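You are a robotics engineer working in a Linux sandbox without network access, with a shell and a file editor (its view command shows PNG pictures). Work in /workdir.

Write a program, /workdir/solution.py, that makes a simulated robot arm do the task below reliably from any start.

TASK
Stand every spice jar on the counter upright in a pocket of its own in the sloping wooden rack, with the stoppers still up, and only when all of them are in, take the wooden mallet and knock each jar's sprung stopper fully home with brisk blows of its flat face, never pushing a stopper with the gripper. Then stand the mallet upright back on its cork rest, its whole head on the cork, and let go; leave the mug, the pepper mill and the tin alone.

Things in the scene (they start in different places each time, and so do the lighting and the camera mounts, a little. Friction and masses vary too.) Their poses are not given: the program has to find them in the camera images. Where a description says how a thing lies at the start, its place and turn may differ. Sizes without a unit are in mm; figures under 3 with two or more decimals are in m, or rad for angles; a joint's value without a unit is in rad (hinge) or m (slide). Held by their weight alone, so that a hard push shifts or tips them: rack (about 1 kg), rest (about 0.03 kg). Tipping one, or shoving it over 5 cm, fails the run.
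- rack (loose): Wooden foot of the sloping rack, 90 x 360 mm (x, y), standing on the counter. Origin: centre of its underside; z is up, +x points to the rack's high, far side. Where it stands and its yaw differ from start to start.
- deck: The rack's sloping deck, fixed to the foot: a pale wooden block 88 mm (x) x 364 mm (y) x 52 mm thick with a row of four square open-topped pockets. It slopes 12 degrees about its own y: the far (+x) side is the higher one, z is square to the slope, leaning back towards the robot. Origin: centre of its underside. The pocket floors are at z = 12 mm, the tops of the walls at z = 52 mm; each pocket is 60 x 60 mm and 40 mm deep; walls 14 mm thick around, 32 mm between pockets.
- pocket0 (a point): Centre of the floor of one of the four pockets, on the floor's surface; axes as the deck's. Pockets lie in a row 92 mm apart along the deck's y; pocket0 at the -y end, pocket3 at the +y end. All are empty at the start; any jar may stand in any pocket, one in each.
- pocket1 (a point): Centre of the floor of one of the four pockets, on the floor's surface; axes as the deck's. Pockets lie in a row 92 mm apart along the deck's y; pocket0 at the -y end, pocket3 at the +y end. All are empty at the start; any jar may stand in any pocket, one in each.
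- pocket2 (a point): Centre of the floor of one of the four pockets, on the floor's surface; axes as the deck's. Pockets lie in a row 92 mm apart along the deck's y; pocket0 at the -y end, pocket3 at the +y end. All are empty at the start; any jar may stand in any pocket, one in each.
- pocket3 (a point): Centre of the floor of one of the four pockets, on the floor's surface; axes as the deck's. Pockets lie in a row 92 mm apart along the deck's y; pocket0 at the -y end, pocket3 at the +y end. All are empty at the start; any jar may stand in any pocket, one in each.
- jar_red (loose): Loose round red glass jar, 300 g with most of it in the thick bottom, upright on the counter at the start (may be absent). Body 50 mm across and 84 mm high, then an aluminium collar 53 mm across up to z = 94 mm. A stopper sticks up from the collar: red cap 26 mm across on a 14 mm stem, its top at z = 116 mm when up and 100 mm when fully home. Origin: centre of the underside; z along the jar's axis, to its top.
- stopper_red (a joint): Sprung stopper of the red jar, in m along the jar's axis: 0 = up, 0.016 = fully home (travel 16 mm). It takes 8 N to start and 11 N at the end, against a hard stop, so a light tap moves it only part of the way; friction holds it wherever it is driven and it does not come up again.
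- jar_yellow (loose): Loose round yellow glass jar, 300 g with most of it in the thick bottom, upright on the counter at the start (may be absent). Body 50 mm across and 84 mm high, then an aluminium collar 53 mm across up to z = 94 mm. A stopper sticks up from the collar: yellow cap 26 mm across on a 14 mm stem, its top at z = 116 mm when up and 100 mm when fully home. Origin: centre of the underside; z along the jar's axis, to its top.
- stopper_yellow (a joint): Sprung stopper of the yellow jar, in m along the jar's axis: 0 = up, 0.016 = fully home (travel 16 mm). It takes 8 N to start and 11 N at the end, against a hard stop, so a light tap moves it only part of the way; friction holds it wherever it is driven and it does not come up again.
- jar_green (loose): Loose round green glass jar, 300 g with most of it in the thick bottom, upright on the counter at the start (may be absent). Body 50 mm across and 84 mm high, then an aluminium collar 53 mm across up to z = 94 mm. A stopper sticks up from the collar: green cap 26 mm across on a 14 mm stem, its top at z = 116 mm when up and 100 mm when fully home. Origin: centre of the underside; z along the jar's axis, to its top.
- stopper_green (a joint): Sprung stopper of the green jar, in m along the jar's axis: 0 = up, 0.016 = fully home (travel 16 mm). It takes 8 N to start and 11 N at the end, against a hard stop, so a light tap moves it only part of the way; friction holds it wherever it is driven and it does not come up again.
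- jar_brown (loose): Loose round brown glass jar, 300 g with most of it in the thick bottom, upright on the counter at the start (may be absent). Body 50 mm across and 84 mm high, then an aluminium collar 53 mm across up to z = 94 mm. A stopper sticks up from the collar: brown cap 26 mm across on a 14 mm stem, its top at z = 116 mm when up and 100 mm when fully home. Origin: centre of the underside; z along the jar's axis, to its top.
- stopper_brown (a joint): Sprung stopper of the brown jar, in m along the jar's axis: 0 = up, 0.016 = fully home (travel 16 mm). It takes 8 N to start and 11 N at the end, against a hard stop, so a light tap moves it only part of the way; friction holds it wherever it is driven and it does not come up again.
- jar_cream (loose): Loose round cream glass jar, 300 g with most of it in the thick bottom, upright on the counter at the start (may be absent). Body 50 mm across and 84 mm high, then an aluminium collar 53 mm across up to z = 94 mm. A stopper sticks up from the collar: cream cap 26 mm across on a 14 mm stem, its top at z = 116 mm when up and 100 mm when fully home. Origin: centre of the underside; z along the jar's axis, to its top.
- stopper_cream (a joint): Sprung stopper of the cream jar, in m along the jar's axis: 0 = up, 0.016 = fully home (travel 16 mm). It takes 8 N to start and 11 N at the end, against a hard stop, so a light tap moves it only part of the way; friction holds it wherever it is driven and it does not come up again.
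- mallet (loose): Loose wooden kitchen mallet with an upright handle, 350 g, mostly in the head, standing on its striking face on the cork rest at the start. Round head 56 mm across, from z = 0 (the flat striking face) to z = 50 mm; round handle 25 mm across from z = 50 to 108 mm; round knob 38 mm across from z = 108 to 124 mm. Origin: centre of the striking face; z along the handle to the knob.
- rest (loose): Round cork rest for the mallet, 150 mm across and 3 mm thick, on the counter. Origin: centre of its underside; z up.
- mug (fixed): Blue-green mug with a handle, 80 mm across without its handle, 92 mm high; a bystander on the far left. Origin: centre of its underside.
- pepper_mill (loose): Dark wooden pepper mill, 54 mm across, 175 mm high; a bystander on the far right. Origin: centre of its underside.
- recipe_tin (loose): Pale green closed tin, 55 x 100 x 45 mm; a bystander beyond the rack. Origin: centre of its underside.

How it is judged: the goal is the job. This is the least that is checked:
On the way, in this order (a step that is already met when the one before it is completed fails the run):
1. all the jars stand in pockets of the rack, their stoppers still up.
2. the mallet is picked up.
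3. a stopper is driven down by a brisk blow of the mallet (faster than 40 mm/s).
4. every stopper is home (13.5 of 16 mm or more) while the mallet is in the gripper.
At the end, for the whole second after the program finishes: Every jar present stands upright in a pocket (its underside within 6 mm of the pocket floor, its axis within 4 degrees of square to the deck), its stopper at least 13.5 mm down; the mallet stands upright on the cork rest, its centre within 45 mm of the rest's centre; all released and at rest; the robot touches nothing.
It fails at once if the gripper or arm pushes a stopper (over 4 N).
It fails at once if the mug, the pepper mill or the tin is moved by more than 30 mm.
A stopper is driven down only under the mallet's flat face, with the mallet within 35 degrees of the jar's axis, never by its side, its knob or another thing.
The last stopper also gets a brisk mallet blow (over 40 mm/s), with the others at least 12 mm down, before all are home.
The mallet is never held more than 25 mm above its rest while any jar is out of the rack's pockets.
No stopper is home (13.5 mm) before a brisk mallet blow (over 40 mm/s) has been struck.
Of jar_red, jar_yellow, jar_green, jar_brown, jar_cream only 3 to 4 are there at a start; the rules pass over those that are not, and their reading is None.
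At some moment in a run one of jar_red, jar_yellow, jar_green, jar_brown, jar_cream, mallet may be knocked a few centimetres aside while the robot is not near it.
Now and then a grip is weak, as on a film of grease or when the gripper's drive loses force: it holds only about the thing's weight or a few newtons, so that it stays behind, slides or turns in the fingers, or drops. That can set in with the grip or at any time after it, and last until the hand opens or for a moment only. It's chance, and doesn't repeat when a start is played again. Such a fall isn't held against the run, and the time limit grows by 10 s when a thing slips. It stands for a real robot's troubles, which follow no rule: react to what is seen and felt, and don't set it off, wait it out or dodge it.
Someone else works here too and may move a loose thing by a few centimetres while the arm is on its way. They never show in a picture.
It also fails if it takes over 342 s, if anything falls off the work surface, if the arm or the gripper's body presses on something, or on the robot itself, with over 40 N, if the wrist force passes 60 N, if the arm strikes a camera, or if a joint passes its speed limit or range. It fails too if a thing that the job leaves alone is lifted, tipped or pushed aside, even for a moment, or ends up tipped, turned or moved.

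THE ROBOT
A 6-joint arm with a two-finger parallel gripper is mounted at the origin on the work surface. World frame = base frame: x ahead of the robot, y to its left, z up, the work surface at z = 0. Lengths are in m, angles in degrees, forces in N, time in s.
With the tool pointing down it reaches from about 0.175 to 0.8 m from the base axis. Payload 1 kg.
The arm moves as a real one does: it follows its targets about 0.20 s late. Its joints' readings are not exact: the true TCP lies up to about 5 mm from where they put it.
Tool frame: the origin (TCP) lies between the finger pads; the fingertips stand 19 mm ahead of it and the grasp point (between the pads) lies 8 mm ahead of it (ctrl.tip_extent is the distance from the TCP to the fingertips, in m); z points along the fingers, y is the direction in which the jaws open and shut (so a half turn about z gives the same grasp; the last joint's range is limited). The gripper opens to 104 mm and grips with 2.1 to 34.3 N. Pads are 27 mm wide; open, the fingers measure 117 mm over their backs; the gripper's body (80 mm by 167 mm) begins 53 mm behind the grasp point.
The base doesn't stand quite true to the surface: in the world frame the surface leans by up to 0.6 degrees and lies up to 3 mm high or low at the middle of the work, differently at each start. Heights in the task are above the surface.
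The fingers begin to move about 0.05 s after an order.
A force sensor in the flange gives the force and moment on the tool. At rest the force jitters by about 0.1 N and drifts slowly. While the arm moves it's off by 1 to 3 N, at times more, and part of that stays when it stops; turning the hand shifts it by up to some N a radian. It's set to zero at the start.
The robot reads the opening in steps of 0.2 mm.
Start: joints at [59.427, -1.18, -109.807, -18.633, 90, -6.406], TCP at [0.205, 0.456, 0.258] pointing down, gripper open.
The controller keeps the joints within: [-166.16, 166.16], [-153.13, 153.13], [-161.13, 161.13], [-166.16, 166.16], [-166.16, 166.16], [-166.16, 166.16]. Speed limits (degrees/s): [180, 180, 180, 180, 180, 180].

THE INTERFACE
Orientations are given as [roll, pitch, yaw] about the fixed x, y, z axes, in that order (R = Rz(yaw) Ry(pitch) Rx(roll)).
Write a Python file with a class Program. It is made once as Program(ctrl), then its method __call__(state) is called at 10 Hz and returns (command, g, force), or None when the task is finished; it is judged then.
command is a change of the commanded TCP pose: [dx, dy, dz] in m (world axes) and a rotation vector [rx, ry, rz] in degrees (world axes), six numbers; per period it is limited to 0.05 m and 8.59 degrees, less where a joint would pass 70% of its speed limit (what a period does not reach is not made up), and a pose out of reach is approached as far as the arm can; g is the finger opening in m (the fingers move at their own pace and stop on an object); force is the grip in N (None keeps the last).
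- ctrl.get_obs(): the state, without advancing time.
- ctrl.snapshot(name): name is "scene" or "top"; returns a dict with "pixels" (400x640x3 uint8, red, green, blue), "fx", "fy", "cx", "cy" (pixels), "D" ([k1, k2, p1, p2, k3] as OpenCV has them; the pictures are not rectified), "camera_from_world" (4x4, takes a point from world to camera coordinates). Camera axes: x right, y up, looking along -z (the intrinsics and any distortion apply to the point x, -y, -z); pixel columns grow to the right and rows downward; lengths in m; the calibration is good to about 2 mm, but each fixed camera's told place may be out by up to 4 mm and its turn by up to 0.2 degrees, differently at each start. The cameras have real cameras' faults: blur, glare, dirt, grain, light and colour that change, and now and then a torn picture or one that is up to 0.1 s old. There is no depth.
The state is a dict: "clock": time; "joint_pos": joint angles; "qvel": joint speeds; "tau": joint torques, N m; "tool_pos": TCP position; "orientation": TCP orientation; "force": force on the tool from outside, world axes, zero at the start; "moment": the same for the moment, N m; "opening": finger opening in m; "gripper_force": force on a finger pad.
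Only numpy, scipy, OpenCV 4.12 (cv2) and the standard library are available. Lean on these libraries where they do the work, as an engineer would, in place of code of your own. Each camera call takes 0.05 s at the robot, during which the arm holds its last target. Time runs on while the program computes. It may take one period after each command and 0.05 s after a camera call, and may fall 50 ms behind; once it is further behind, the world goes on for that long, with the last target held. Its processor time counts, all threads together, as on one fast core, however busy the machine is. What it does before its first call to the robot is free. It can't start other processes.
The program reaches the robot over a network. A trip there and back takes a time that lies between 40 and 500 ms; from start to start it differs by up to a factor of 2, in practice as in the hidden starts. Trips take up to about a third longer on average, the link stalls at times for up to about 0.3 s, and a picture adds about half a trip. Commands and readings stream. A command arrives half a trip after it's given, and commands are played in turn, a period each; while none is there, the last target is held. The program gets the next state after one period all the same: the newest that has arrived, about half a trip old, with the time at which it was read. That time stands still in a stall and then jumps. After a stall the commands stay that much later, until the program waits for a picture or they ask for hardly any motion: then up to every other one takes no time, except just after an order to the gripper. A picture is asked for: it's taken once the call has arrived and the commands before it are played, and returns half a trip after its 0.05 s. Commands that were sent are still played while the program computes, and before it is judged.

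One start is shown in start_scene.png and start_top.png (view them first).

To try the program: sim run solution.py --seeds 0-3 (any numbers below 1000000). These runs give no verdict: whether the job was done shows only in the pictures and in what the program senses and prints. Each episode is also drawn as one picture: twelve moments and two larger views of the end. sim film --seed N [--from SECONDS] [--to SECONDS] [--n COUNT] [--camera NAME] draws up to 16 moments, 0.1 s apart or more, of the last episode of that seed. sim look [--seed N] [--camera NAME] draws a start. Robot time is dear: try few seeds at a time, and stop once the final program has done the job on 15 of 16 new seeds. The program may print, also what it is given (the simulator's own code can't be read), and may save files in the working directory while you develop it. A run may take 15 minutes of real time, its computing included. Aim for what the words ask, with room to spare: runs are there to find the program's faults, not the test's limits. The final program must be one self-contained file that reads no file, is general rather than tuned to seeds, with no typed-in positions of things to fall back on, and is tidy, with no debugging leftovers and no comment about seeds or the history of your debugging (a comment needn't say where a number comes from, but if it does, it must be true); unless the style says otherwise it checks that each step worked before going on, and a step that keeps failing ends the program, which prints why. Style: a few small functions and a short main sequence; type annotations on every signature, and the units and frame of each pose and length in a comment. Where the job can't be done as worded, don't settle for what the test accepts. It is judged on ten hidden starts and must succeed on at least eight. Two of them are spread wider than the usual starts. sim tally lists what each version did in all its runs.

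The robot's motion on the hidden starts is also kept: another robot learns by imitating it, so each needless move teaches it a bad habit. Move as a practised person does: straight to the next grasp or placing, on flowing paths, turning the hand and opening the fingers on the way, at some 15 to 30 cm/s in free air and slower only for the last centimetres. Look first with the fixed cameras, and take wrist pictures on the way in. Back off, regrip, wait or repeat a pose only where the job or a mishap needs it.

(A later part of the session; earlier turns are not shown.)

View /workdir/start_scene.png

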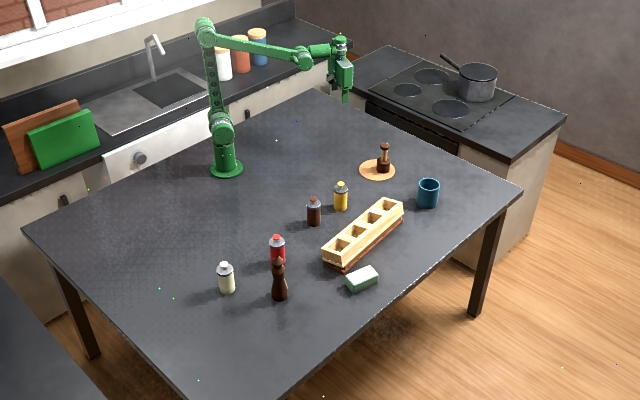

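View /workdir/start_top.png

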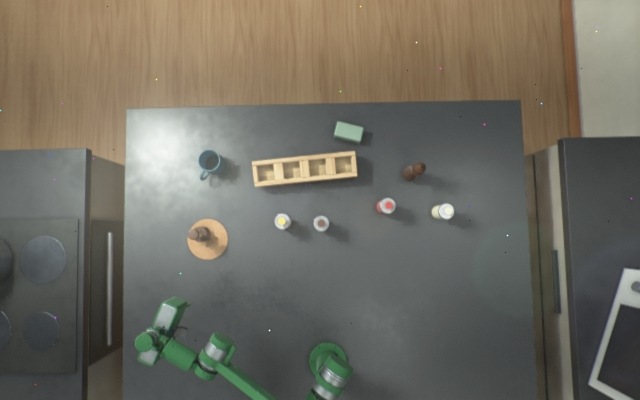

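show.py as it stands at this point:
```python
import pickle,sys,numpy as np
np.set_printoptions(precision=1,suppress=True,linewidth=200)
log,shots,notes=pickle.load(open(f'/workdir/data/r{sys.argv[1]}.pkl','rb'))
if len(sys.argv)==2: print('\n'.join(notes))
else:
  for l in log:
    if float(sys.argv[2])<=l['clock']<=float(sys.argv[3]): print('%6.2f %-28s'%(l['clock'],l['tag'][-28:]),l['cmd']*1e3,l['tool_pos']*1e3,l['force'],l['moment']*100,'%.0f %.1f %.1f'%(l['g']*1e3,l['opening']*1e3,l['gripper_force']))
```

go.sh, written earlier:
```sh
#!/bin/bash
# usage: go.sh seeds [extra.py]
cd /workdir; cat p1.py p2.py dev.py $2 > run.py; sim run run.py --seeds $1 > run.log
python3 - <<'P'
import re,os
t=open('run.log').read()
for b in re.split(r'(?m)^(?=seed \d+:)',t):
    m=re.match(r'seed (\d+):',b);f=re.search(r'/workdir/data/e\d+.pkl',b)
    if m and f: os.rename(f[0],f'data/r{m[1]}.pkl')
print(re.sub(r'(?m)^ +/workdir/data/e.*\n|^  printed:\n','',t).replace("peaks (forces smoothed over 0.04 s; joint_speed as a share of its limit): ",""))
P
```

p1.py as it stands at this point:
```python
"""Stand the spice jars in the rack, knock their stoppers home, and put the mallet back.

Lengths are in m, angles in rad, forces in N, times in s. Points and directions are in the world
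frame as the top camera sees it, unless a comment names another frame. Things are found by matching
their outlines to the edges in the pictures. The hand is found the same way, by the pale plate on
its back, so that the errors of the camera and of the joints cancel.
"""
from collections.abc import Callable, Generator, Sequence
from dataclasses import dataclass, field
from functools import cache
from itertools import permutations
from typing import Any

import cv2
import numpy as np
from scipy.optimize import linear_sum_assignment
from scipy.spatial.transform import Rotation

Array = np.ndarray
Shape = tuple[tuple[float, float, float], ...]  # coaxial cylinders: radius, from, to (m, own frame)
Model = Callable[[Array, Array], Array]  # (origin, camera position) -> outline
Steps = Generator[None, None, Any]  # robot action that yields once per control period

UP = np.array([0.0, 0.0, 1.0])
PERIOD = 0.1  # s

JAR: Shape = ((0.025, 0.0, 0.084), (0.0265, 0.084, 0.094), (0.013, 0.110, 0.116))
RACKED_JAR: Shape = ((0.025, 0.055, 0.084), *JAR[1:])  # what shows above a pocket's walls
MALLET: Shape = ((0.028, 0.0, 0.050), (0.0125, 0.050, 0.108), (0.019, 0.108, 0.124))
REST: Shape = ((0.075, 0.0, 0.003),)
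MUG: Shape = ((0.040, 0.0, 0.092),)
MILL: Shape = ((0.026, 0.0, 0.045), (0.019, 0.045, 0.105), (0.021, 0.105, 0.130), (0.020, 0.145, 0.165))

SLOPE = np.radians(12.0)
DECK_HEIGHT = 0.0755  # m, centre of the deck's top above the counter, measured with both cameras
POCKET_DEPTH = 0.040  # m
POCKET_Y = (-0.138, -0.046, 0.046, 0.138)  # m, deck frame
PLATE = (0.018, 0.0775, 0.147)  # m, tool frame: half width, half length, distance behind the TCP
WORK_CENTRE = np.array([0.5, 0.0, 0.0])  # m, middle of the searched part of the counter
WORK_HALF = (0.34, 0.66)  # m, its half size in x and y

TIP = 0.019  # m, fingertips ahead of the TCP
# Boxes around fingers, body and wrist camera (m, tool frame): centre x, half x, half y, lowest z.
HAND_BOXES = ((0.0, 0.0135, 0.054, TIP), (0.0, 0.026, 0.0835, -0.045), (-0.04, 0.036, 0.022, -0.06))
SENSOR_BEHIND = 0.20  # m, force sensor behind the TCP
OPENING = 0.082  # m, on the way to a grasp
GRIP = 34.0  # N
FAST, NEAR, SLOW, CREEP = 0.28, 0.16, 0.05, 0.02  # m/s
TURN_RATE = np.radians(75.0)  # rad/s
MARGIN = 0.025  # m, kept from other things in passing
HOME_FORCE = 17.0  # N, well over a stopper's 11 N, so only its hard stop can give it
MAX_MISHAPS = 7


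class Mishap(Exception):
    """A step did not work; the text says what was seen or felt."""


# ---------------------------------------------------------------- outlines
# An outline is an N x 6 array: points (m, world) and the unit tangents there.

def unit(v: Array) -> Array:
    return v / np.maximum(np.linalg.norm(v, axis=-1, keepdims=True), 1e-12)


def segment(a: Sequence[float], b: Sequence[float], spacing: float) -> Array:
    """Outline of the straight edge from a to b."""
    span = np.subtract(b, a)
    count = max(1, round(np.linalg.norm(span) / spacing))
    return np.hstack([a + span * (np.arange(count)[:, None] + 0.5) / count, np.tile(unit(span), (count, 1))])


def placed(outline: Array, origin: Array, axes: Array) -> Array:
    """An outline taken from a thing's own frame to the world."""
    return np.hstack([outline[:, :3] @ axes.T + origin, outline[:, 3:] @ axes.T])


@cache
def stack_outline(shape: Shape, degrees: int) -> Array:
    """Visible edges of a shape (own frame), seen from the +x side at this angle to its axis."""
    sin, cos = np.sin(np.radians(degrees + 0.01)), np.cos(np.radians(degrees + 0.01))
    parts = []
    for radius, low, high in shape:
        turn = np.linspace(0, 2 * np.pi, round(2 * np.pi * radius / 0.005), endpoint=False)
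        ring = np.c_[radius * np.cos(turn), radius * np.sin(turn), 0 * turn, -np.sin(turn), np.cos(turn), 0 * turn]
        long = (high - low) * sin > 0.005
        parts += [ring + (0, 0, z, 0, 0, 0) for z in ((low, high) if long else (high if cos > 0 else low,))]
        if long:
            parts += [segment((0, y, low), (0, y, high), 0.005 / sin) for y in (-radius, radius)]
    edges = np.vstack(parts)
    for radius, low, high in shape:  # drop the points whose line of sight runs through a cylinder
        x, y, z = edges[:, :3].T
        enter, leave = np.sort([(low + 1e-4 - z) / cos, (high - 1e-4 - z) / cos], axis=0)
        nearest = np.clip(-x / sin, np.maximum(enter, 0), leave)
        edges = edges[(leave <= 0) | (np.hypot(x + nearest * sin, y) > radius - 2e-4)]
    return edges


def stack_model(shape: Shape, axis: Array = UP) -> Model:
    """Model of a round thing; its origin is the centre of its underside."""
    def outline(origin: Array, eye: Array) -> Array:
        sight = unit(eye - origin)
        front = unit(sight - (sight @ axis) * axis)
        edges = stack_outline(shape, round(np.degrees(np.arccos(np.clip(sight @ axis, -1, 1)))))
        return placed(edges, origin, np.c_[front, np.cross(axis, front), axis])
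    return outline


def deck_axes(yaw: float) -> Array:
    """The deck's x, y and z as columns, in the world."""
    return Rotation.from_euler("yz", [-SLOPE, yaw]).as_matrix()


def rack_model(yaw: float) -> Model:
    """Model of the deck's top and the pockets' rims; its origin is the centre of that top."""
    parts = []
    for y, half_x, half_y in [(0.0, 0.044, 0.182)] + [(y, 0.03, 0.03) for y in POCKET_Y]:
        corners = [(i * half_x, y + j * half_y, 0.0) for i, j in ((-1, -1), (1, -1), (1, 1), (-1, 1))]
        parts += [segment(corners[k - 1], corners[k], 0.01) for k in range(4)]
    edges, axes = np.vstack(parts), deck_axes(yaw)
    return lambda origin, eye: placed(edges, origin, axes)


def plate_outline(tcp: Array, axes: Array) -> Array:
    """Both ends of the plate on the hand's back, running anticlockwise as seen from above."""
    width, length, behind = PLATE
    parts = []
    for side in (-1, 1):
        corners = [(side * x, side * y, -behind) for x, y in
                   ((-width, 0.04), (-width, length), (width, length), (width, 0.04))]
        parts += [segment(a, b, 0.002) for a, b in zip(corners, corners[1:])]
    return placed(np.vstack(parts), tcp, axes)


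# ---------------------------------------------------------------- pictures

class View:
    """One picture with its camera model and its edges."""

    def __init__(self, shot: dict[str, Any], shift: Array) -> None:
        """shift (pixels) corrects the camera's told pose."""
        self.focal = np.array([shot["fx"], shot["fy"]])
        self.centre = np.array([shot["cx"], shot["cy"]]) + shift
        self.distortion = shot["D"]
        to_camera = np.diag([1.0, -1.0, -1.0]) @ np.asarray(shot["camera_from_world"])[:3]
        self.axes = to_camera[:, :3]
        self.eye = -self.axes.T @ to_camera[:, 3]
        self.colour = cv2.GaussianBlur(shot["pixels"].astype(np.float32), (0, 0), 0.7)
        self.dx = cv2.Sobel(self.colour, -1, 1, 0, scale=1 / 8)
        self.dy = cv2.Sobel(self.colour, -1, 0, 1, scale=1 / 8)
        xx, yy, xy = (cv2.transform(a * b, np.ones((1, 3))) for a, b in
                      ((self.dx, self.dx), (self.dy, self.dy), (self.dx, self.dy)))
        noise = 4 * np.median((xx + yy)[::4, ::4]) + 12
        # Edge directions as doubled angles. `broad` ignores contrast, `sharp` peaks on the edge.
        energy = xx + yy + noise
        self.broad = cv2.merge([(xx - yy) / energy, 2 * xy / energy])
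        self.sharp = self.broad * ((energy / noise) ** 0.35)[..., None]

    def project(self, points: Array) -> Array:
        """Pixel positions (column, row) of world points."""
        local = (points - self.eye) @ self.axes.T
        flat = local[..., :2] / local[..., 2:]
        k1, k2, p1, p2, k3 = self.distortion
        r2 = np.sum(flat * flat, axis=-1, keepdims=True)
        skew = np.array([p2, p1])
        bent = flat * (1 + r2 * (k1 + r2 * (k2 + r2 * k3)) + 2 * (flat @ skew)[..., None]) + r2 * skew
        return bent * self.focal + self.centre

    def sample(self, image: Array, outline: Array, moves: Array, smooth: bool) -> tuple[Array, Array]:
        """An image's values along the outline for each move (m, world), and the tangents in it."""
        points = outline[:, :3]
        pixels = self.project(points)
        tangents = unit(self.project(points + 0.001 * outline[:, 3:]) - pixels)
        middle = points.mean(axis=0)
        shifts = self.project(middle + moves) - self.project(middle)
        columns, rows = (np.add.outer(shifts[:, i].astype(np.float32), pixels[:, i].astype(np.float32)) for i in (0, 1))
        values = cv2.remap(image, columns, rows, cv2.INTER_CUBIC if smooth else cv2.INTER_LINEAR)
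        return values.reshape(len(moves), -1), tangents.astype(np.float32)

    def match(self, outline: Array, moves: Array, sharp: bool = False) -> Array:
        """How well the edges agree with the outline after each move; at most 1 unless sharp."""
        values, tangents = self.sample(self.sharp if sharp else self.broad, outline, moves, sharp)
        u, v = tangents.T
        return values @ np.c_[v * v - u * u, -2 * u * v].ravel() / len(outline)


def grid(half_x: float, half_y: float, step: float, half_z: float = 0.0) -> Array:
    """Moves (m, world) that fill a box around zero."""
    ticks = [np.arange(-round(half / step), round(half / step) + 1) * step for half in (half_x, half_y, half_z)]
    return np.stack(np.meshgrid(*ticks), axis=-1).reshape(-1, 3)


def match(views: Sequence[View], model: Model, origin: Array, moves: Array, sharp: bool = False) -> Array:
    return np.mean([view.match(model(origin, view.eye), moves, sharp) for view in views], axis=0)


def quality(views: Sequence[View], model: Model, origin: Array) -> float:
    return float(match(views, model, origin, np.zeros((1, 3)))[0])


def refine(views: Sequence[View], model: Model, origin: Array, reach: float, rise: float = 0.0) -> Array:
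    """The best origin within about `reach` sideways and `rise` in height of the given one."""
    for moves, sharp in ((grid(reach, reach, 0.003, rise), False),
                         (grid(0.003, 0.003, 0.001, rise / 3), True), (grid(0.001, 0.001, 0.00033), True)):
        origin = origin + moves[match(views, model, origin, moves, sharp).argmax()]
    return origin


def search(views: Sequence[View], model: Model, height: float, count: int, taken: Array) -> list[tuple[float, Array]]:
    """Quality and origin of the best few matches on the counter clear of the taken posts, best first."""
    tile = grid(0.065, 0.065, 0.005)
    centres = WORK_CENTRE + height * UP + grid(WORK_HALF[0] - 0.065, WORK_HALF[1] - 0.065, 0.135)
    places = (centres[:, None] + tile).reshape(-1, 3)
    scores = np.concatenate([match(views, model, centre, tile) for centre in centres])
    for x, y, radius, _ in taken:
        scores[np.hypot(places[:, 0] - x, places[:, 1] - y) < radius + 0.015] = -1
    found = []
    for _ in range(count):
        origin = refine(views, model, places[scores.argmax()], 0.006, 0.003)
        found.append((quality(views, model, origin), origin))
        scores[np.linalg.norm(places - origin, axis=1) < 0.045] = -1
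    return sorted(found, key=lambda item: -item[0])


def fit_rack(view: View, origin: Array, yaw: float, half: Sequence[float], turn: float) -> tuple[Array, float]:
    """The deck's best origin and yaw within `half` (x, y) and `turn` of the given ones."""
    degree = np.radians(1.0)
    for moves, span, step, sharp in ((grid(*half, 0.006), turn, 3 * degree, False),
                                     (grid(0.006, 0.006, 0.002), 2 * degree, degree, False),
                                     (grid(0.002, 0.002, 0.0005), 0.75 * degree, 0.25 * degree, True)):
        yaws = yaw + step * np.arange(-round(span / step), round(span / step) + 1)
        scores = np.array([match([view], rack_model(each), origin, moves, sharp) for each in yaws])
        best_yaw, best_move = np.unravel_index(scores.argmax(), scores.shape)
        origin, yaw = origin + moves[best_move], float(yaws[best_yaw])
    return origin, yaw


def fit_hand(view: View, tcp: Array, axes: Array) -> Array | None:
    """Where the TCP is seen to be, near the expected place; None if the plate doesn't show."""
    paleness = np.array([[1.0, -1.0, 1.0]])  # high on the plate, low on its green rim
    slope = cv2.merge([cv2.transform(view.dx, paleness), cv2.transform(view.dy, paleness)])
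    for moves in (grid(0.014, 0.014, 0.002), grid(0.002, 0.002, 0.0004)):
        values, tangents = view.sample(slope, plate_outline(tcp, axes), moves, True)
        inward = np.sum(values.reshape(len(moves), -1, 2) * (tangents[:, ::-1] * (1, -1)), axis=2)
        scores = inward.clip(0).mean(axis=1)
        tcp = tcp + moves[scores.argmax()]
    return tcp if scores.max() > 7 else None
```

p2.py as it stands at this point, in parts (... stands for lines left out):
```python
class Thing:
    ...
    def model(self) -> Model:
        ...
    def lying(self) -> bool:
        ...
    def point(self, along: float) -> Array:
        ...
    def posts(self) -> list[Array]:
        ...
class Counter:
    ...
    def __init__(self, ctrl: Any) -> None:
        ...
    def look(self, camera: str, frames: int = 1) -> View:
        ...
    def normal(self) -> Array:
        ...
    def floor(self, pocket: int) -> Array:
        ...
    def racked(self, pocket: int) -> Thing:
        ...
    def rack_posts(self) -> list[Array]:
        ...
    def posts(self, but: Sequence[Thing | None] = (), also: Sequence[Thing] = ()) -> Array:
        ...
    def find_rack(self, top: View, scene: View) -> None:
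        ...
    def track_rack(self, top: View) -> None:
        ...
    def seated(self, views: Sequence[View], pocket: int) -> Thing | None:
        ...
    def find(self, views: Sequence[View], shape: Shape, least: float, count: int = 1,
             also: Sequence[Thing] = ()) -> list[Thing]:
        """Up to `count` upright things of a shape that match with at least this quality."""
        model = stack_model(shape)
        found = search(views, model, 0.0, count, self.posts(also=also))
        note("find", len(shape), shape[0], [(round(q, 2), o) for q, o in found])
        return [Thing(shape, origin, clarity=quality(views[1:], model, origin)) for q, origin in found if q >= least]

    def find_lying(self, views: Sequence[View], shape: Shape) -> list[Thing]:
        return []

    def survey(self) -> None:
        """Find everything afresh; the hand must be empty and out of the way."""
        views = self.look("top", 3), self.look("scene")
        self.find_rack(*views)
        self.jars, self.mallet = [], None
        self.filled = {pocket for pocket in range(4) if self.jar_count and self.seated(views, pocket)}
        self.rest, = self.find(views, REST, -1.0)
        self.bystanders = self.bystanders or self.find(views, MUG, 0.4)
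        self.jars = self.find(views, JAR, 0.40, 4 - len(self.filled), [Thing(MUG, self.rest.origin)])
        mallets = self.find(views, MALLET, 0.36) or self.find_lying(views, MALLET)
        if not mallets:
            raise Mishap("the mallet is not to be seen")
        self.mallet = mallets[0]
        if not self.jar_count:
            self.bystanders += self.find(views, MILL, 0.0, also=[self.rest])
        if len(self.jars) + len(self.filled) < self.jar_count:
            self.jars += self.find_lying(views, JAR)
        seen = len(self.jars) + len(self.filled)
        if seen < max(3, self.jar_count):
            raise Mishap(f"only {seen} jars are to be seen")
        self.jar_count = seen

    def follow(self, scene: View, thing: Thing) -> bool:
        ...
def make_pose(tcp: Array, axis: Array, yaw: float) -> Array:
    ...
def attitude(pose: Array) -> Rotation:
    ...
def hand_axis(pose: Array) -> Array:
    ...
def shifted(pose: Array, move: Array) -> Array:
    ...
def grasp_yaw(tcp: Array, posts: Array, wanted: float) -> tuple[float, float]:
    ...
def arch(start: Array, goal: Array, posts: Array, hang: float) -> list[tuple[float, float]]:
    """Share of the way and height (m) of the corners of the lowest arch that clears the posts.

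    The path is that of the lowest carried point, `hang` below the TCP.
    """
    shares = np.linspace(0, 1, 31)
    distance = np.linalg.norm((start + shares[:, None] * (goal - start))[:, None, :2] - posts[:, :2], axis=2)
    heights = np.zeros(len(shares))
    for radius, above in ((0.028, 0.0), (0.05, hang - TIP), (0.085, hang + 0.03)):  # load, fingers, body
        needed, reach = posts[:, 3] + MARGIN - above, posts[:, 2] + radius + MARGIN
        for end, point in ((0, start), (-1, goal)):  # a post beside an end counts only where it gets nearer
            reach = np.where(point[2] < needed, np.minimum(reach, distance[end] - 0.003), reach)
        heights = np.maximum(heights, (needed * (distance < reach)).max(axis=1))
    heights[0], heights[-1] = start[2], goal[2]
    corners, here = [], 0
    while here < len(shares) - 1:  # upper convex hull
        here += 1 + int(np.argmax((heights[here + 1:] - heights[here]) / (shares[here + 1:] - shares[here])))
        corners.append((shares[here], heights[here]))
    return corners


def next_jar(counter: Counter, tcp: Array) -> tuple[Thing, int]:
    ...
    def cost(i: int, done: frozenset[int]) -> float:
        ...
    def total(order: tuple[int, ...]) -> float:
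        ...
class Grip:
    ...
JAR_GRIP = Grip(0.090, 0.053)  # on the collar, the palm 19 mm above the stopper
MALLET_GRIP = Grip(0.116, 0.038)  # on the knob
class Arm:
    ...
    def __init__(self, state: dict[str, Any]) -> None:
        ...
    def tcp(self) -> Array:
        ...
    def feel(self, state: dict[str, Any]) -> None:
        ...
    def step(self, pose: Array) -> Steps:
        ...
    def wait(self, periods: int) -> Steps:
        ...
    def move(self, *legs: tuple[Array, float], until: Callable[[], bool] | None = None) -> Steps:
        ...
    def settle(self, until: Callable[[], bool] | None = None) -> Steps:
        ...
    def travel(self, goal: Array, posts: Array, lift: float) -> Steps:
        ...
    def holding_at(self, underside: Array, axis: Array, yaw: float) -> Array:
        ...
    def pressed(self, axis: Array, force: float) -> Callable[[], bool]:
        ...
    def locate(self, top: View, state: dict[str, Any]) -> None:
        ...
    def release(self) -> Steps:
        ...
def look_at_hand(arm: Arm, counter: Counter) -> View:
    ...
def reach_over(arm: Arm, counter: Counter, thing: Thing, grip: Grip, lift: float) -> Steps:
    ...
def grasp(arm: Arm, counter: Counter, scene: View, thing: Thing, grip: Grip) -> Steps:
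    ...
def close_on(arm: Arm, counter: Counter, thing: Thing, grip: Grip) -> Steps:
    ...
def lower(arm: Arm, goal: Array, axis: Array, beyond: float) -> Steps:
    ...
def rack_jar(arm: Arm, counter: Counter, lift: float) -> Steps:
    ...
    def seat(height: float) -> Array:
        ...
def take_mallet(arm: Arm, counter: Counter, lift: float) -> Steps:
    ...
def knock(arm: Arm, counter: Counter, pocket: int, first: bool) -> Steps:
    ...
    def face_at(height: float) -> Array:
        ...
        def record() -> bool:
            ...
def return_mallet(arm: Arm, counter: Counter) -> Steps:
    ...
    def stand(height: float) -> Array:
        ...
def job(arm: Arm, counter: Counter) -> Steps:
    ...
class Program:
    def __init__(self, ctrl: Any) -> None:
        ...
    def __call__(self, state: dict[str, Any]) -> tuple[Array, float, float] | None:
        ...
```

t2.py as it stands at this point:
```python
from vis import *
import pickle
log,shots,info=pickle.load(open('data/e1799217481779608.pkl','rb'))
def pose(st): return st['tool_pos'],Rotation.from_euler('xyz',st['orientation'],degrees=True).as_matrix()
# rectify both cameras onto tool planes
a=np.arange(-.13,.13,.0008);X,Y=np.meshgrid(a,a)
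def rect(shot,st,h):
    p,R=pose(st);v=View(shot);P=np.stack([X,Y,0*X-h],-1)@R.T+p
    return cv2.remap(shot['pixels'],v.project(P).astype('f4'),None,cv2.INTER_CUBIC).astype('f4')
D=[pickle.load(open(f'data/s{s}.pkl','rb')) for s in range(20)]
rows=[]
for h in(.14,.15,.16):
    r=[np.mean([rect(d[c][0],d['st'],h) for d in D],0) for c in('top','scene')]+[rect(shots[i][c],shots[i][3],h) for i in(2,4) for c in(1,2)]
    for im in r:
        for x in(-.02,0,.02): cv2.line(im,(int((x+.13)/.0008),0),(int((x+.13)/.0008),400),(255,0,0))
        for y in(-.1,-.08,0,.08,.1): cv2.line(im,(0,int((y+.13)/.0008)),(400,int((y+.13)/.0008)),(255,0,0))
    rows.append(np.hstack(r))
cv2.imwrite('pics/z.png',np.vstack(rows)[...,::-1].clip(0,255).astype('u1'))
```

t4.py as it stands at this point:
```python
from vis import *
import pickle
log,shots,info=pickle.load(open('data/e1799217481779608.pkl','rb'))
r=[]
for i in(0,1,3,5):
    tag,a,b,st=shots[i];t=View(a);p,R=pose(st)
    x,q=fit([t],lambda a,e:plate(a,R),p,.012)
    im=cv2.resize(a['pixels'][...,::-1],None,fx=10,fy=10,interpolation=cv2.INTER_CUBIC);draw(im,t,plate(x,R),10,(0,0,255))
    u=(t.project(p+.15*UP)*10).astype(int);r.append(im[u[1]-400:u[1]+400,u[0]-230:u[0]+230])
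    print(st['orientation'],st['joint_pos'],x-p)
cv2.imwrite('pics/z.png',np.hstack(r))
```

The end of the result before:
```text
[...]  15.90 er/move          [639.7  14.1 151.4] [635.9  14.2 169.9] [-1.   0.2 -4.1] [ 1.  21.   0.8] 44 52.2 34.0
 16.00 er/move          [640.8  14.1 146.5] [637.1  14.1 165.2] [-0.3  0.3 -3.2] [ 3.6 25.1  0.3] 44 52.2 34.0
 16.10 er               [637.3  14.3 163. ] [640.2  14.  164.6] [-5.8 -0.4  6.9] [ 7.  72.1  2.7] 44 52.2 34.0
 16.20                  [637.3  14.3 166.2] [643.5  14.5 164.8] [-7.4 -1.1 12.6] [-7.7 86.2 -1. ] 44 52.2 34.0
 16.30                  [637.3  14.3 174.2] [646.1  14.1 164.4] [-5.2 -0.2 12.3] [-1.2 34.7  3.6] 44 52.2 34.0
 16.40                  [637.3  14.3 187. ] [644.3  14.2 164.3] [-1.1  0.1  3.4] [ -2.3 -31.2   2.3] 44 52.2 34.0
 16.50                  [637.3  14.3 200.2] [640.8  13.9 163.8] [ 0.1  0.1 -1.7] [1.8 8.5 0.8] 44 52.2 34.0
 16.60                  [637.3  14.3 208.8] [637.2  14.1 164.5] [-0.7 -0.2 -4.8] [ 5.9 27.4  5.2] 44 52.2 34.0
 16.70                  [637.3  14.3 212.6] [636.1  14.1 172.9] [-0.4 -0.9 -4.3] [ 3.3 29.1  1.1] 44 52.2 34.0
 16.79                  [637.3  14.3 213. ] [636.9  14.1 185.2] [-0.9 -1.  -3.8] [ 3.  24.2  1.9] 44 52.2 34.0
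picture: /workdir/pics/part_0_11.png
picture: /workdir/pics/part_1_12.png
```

```bash
cd /workdir; python3 - <<'E'
t=open('p1.py').read()
t=t.replace('''    def sample(self''','''    def tint(self, points: Array, other: int) -> Array:
        """Red against green (other = 1) or blue (2) at world points (... x N x 3); 0 on grey."""
        colour = cv2.remap(self.colour, self.project(points).astype(np.float32), None, cv2.INTER_LINEAR)
        return (colour[..., 0] - colour[..., other]) / (colour[..., 0] + colour[..., other] + 20)

    def sample(self''')
t=t.replace('''    for x, y, radius, _ in taken:
        scores[np.hypot(places[:, 0] - x, places[:, 1] - y) < radius + 0.015] = -1
''','''    scores[room(places, taken) < 0.015] = -1
''')
t=t.replace('''def search(''','''def room(places: Array, posts: Array) -> Array:
    """Sideways distance (m) from each place to the nearest post."""
    return np.min(cdist(places[:, :2], posts[:, :2]) - posts[:, 2], axis=1)


def search(''')
t=t.replace("from scipy.spatial.transform","from scipy.spatial.distance import cdist\nfrom scipy.spatial.transform")
open('p1.py','w').write(t)
t=open('p2.py').read()
t=t.replace('''        for end, point in ((0, start), (-1, goal)):  # a post beside an end counts only where it gets nearer
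            reach = np.where(point[2] < needed, np.minimum(reach, distance[end] - 0.003), reach)
''','''        for end, point in ((0, start), (-1, goal)):
            close, over = distance[end] < reach, point[2] + above > posts[:, 3] + 0.01
            needed = np.where(close & over, np.minimum(needed, point[2]), needed)
            reach = np.where(close & ~over, distance[end] - 0.002, reach)  # counts only where it gets nearer
''')
t=t.replace("distance = np.linalg.norm((start + shares[:, None] * (goal - start))[:, None, :2] - posts[:, :2], axis=2)","distance = cdist((start + shares[:, None] * (goal - start))[:, :2], posts[:, :2])")
t=t.replace("self.bystanders += self.find(views, MILL, 0.0, also=[self.rest])","self.bystanders.append(self.find_mill(views))")
t=t.replace('''    def find_lying(''','''    def find_mill(self, views: Sequence[View]) -> Thing:
        """The pepper mill is the tall brown thing that is none of the others."""
        places = WORK_CENTRE + grid(*WORK_HALF, 0.008)
        places = places[room(places, self.posts(also=[self.rest])) > 0.02]
        column = places[:, None] + np.outer(np.linspace(0.03, 0.15, 5), UP)
        brown = np.hstack([view.tint(column, 1) for view in views]).clip(0, 0.15)
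        best = np.argmax(brown.mean(axis=1) + brown.min(axis=1))
        note("mill", places[best], brown[best])
        return Thing(MILL, places[best])

    def find_lying(''')
open('p2.py','w').write(t)
t=open('p1.py').read()
import re
t=re.sub(r'MILL: Shape = .*','MILL: Shape = ((0.033, 0.0, 0.175),)  # with room for its rough placing',t)
open('p1.py','w').write(t)
E
cat > off.py <<'E'
import pickle,time
exec(open('p1.py').read()+open('p2.py').read())
np.set_printoptions(precision=3,suppress=True,linewidth=220)
N=[]
def note(*a): N.append(a)
class Fake:
    def __init__(s,d): s.d=d;s.i=0
    def snapshot(s,n): s.i+=1;return s.d[n][s.i%len(s.d[n])]
if __name__=='__main__':
  ims=[]
  for s in range(20):
    d=pickle.load(open(f'data/s{s}.pkl','rb'));c=Counter(Fake(d));N.clear();c.survey()
    print(s,len(c.jars),N[-1][1:])
    v=c.look('top');im=cv2.resize(d['top'][0]['pixels'][...,::-1],None,fx=2,fy=2)
    for t in [c.rest,c.mallet,*c.jars,*c.bystanders]:
        for p in v.project(t.model(t.origin,v.eye)[:,:3]): im[int(p[1]*2+1),int(p[0]*2+1)]=(255,0,0) if t is c.mallet else (0,0,255)
    ims.append(im[220:560,340:980])
  cv2.imwrite('pics/z.png',np.vstack([np.hstack(ims[i:i+3]) for i in range(2,20,3)]))
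E
python3 off.py
cat > probe.py <<'E'

_lower=lower
def lower(arm,goal,axis,beyond):
    if arm.load.shape is JAR:
        c=CT[0]; c.look('scene'); D=deck_axes(c.yaw)
        hit=yield from arm.move((shifted(goal,.054*axis),SLOW),(shifted(goal,.022*axis),.03),until=arm.pressed(axis,3.5))
        if not hit:
            yield from arm.wait(6); p0=arm.pose.copy(); r0=(arm.tcp-goal[:3])@D; W=[]
            for d in (D[:,0],-D[:,0],D[:,1],-D[:,1]):
                m0=arm.state['moment']; f0=arm.state['force']; w=np.cross(-axis,-d)
                for i in range(40):
                    yield from arm.step(shifted(arm.pose,d*.0006))
                    if (arm.state['moment']-m0)@w>.25: break
                W.append((arm.tcp-goal[:3])@D)
                yield from arm.wait(3); note('LEVER',(arm.state['force']-f0)@D,(arm.state['moment']-m0)@D,W[-1]*1e3)
                yield from arm.move((p0,SLOW)); yield from arm.wait(4)
            print('centre %.1f %.1f  width %.1f %.1f  entry'%((W[0][0]+W[1][0])*500,(W[2][1]+W[3][1])*500,(W[0][0]-W[1][0])*1e3,(W[2][1]-W[3][1])*1e3),r0*1e3,'t',arm.state['clock'])
        else: print('rim'); return .04
    return (yield from _lower(arm,goal,axis,beyond))
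CT=[]
def job(arm,counter):
    CT.append(counter); counter.survey(); look_at_hand(arm,counter); lift=0
    try:
        while counter.jars:
            yield from rack_jar(arm,counter,lift); lift=.075
    except Mishap as e: print(e)
E
./go.sh 11-14 probe.py; python3 show.py 12 | grep LEVER
```

View /workdir/pics/z.png

```text
0 4 (array([ 0.652, -0.376,  0.   ]), array([0.112, 0.107, 0.117, 0.117, 0.11 , 0.15 , 0.15 , 0.15 , 0.15 , 0.15 ], dtype=float32))
1 4 (array([ 0.7  , -0.328,  0.   ]), array([0.069, 0.086, 0.091, 0.095, 0.076, 0.15 , 0.129, 0.093, 0.149, 0.102], dtype=float32))
2 4 (array([ 0.676, -0.328,  0.   ]), array([0.12 , 0.135, 0.122, 0.132, 0.143, 0.15 , 0.15 , 0.15 , 0.15 , 0.15 ], dtype=float32))
3 4 (array([ 0.668, -0.312,  0.   ]), array([0.127, 0.142, 0.128, 0.132, 0.137, 0.15 , 0.15 , 0.15 , 0.15 , 0.15 ], dtype=float32))
4 4 (array([ 0.7  , -0.344,  0.   ]), array([0.147, 0.142, 0.134, 0.15 , 0.137, 0.15 , 0.15 , 0.15 , 0.15 , 0.15 ], dtype=float32))
5 4 (array([ 0.7 , -0.32,  0.  ]), array([0.099, 0.092, 0.094, 0.097, 0.09 , 0.15 , 0.15 , 0.15 , 0.15 , 0.134], dtype=float32))
6 3 (array([ 0.724, -0.336,  0.   ]), array([0.128, 0.129, 0.126, 0.12 , 0.128, 0.15 , 0.141, 0.15 , 0.15 , 0.15 ], dtype=float32))
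7 3 (array([ 0.66 , -0.352,  0.   ]), array([0.15 , 0.144, 0.124, 0.141, 0.139, 0.15 , 0.15 , 0.098, 0.15 , 0.15 ], dtype=float32))
8 4 (array([ 0.668, -0.352,  0.   ]), array([0.137, 0.137, 0.147, 0.15 , 0.15 , 0.15 , 0.15 , 0.15 , 0.15 , 0.15 ], dtype=float32))
9 3 (array([ 0.668, -0.344,  0.   ]), array([0.135, 0.149, 0.15 , 0.15 , 0.15 , 0.15 , 0.15 , 0.15 , 0.15 , 0.15 ], dtype=float32))
10 3 (array([ 0.644, -0.336,  0.   ]), array([0.131, 0.119, 0.126, 0.12 , 0.121, 0.15 , 0.15 , 0.15 , 0.15 , 0.15 ], dtype=float32))
11 4 (array([ 0.644, -0.328,  0.   ]), array([0.085, 0.088, 0.084, 0.081, 0.08 , 0.15 , 0.15 , 0.15 , 0.15 , 0.095], dtype=float32))
12 3 (array([ 0.692, -0.32 ,  0.   ]), array([0.123, 0.119, 0.12 , 0.141, 0.139, 0.15 , 0.15 , 0.145, 0.148, 0.14 ], dtype=float32))
13 3 (array([ 0.708, -0.36 ,  0.   ]), array([0.104, 0.117, 0.12 , 0.126, 0.114, 0.15 , 0.15 , 0.15 , 0.15 , 0.15 ], dtype=float32))
14 3 (array([ 0.628, -0.4  ,  0.   ]), array([0.089, 0.092, 0.109, 0.101, 0.1  , 0.15 , 0.15 , 0.15 , 0.15 , 0.121], dtype=float32))
15 3 (array([ 0.692, -0.376,  0.   ]), array([0.106, 0.124, 0.128, 0.136, 0.126, 0.15 , 0.15 , 0.15 , 0.15 , 0.15 ], dtype=float32))
16 4 (array([ 0.724, -0.312,  0.   ]), array([0.146, 0.139, 0.11 , 0.133, 0.15 , 0.123, 0.109, 0.118, 0.114, 0.123], dtype=float32))
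17 3 (array([ 0.668, -0.368,  0.   ]), array([0.134, 0.136, 0.126, 0.125, 0.128, 0.15 , 0.15 , 0.15 , 0.15 , 0.15 ], dtype=float32))
18 4 (array([ 0.692, -0.408,  0.   ]), array([0.126, 0.121, 0.136, 0.131, 0.11 , 0.15 , 0.15 , 0.15 , 0.15 , 0.15 ], dtype=float32))
19 3 (array([ 0.636, -0.344,  0.   ]), array([0.135, 0.129, 0.136, 0.135, 0.121, 0.15 , 0.15 , 0.15 , 0.15 , 0.15 ], dtype=float32))
seed 11: ran (48.63 s, 0.88 s of it while the program computed)
  {'wrist_N': 17.91, 'joint_speed': 0.25}; upsets: ['jar_cream knocked at 41.3 s']
    centre -0.8 3.9  width 8.5 12.7  entry [ 0.423 -0.467 22.021] t 19.6167
    centre -0.4 0.3  width 9.2 14.1  entry [ 0.516 -0.265 22.128] t 38.6583
    rim
    the jar does not go into its pocket
seed 12: ran (29.96 s, 0.9 s of it while the program computed)
  {'wrist_N': 15.38, 'joint_speed': 0.41}; upsets: ['jar_brown knocked at 16.7 s']
    centre -2.5 1.5  width 7.3 15.4  entry [ 0.516 -0.221 22.089] t 20.075
    rim
    the jar does not go into its pocket
seed 13: ran (50.68 s, 0.79 s of it while the program computed)
  {'wrist_N': 13.14, 'joint_speed': 0.3}; upsets: ['jar_red was moved 32 mm at 3.2 s']
    centre -2.0 4.9  width 8.3 11.9  entry [ 0.463  0.34  22.309] t 20.4917
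    centre -2.3 -0.7  width 8.5 14.7  entry [ 0.167  0.225 22.052] t 40.9
    rim
    the jar does not go into its pocket
seed 14: ran (25.85 s, 0.82 s of it while the program computed)
  {'wrist_N': 8.34, 'joint_speed': 0.28}
    centre 0.9 0.4  width 8.1 12.6  entry [-0.026  0.06  22.124] t 19.0667
    the load slipped out of the fingers
seed 11 drawn, picture: /workdir/pics/film_37_11.png
seed 12 drawn, picture: /workdir/pics/film_37_12.png
seed 13 drawn, picture: /workdir/pics/film_37_13.png
seed 14 drawn, picture: /workdir/pics/film_37_14.png
4 run

10.5 LEVER [-1.852  0.195 -1.561] [0.019 0.241 0.003] [ 1.169  1.048 21.064]
13.1 LEVER [1.88  1.082 0.419] [-0.005 -0.438 -0.022] [-6.163 -0.245 22.58 ]
16.3 LEVER [-0.105 -2.893  1.143] [-0.502  0.024  0.003] [ 0.721  9.138 22.002]
19.2 LEVER [0.457 3.559 1.819] [ 0.503  0.121 -0.033] [-0.112 -6.233 22.282]
```

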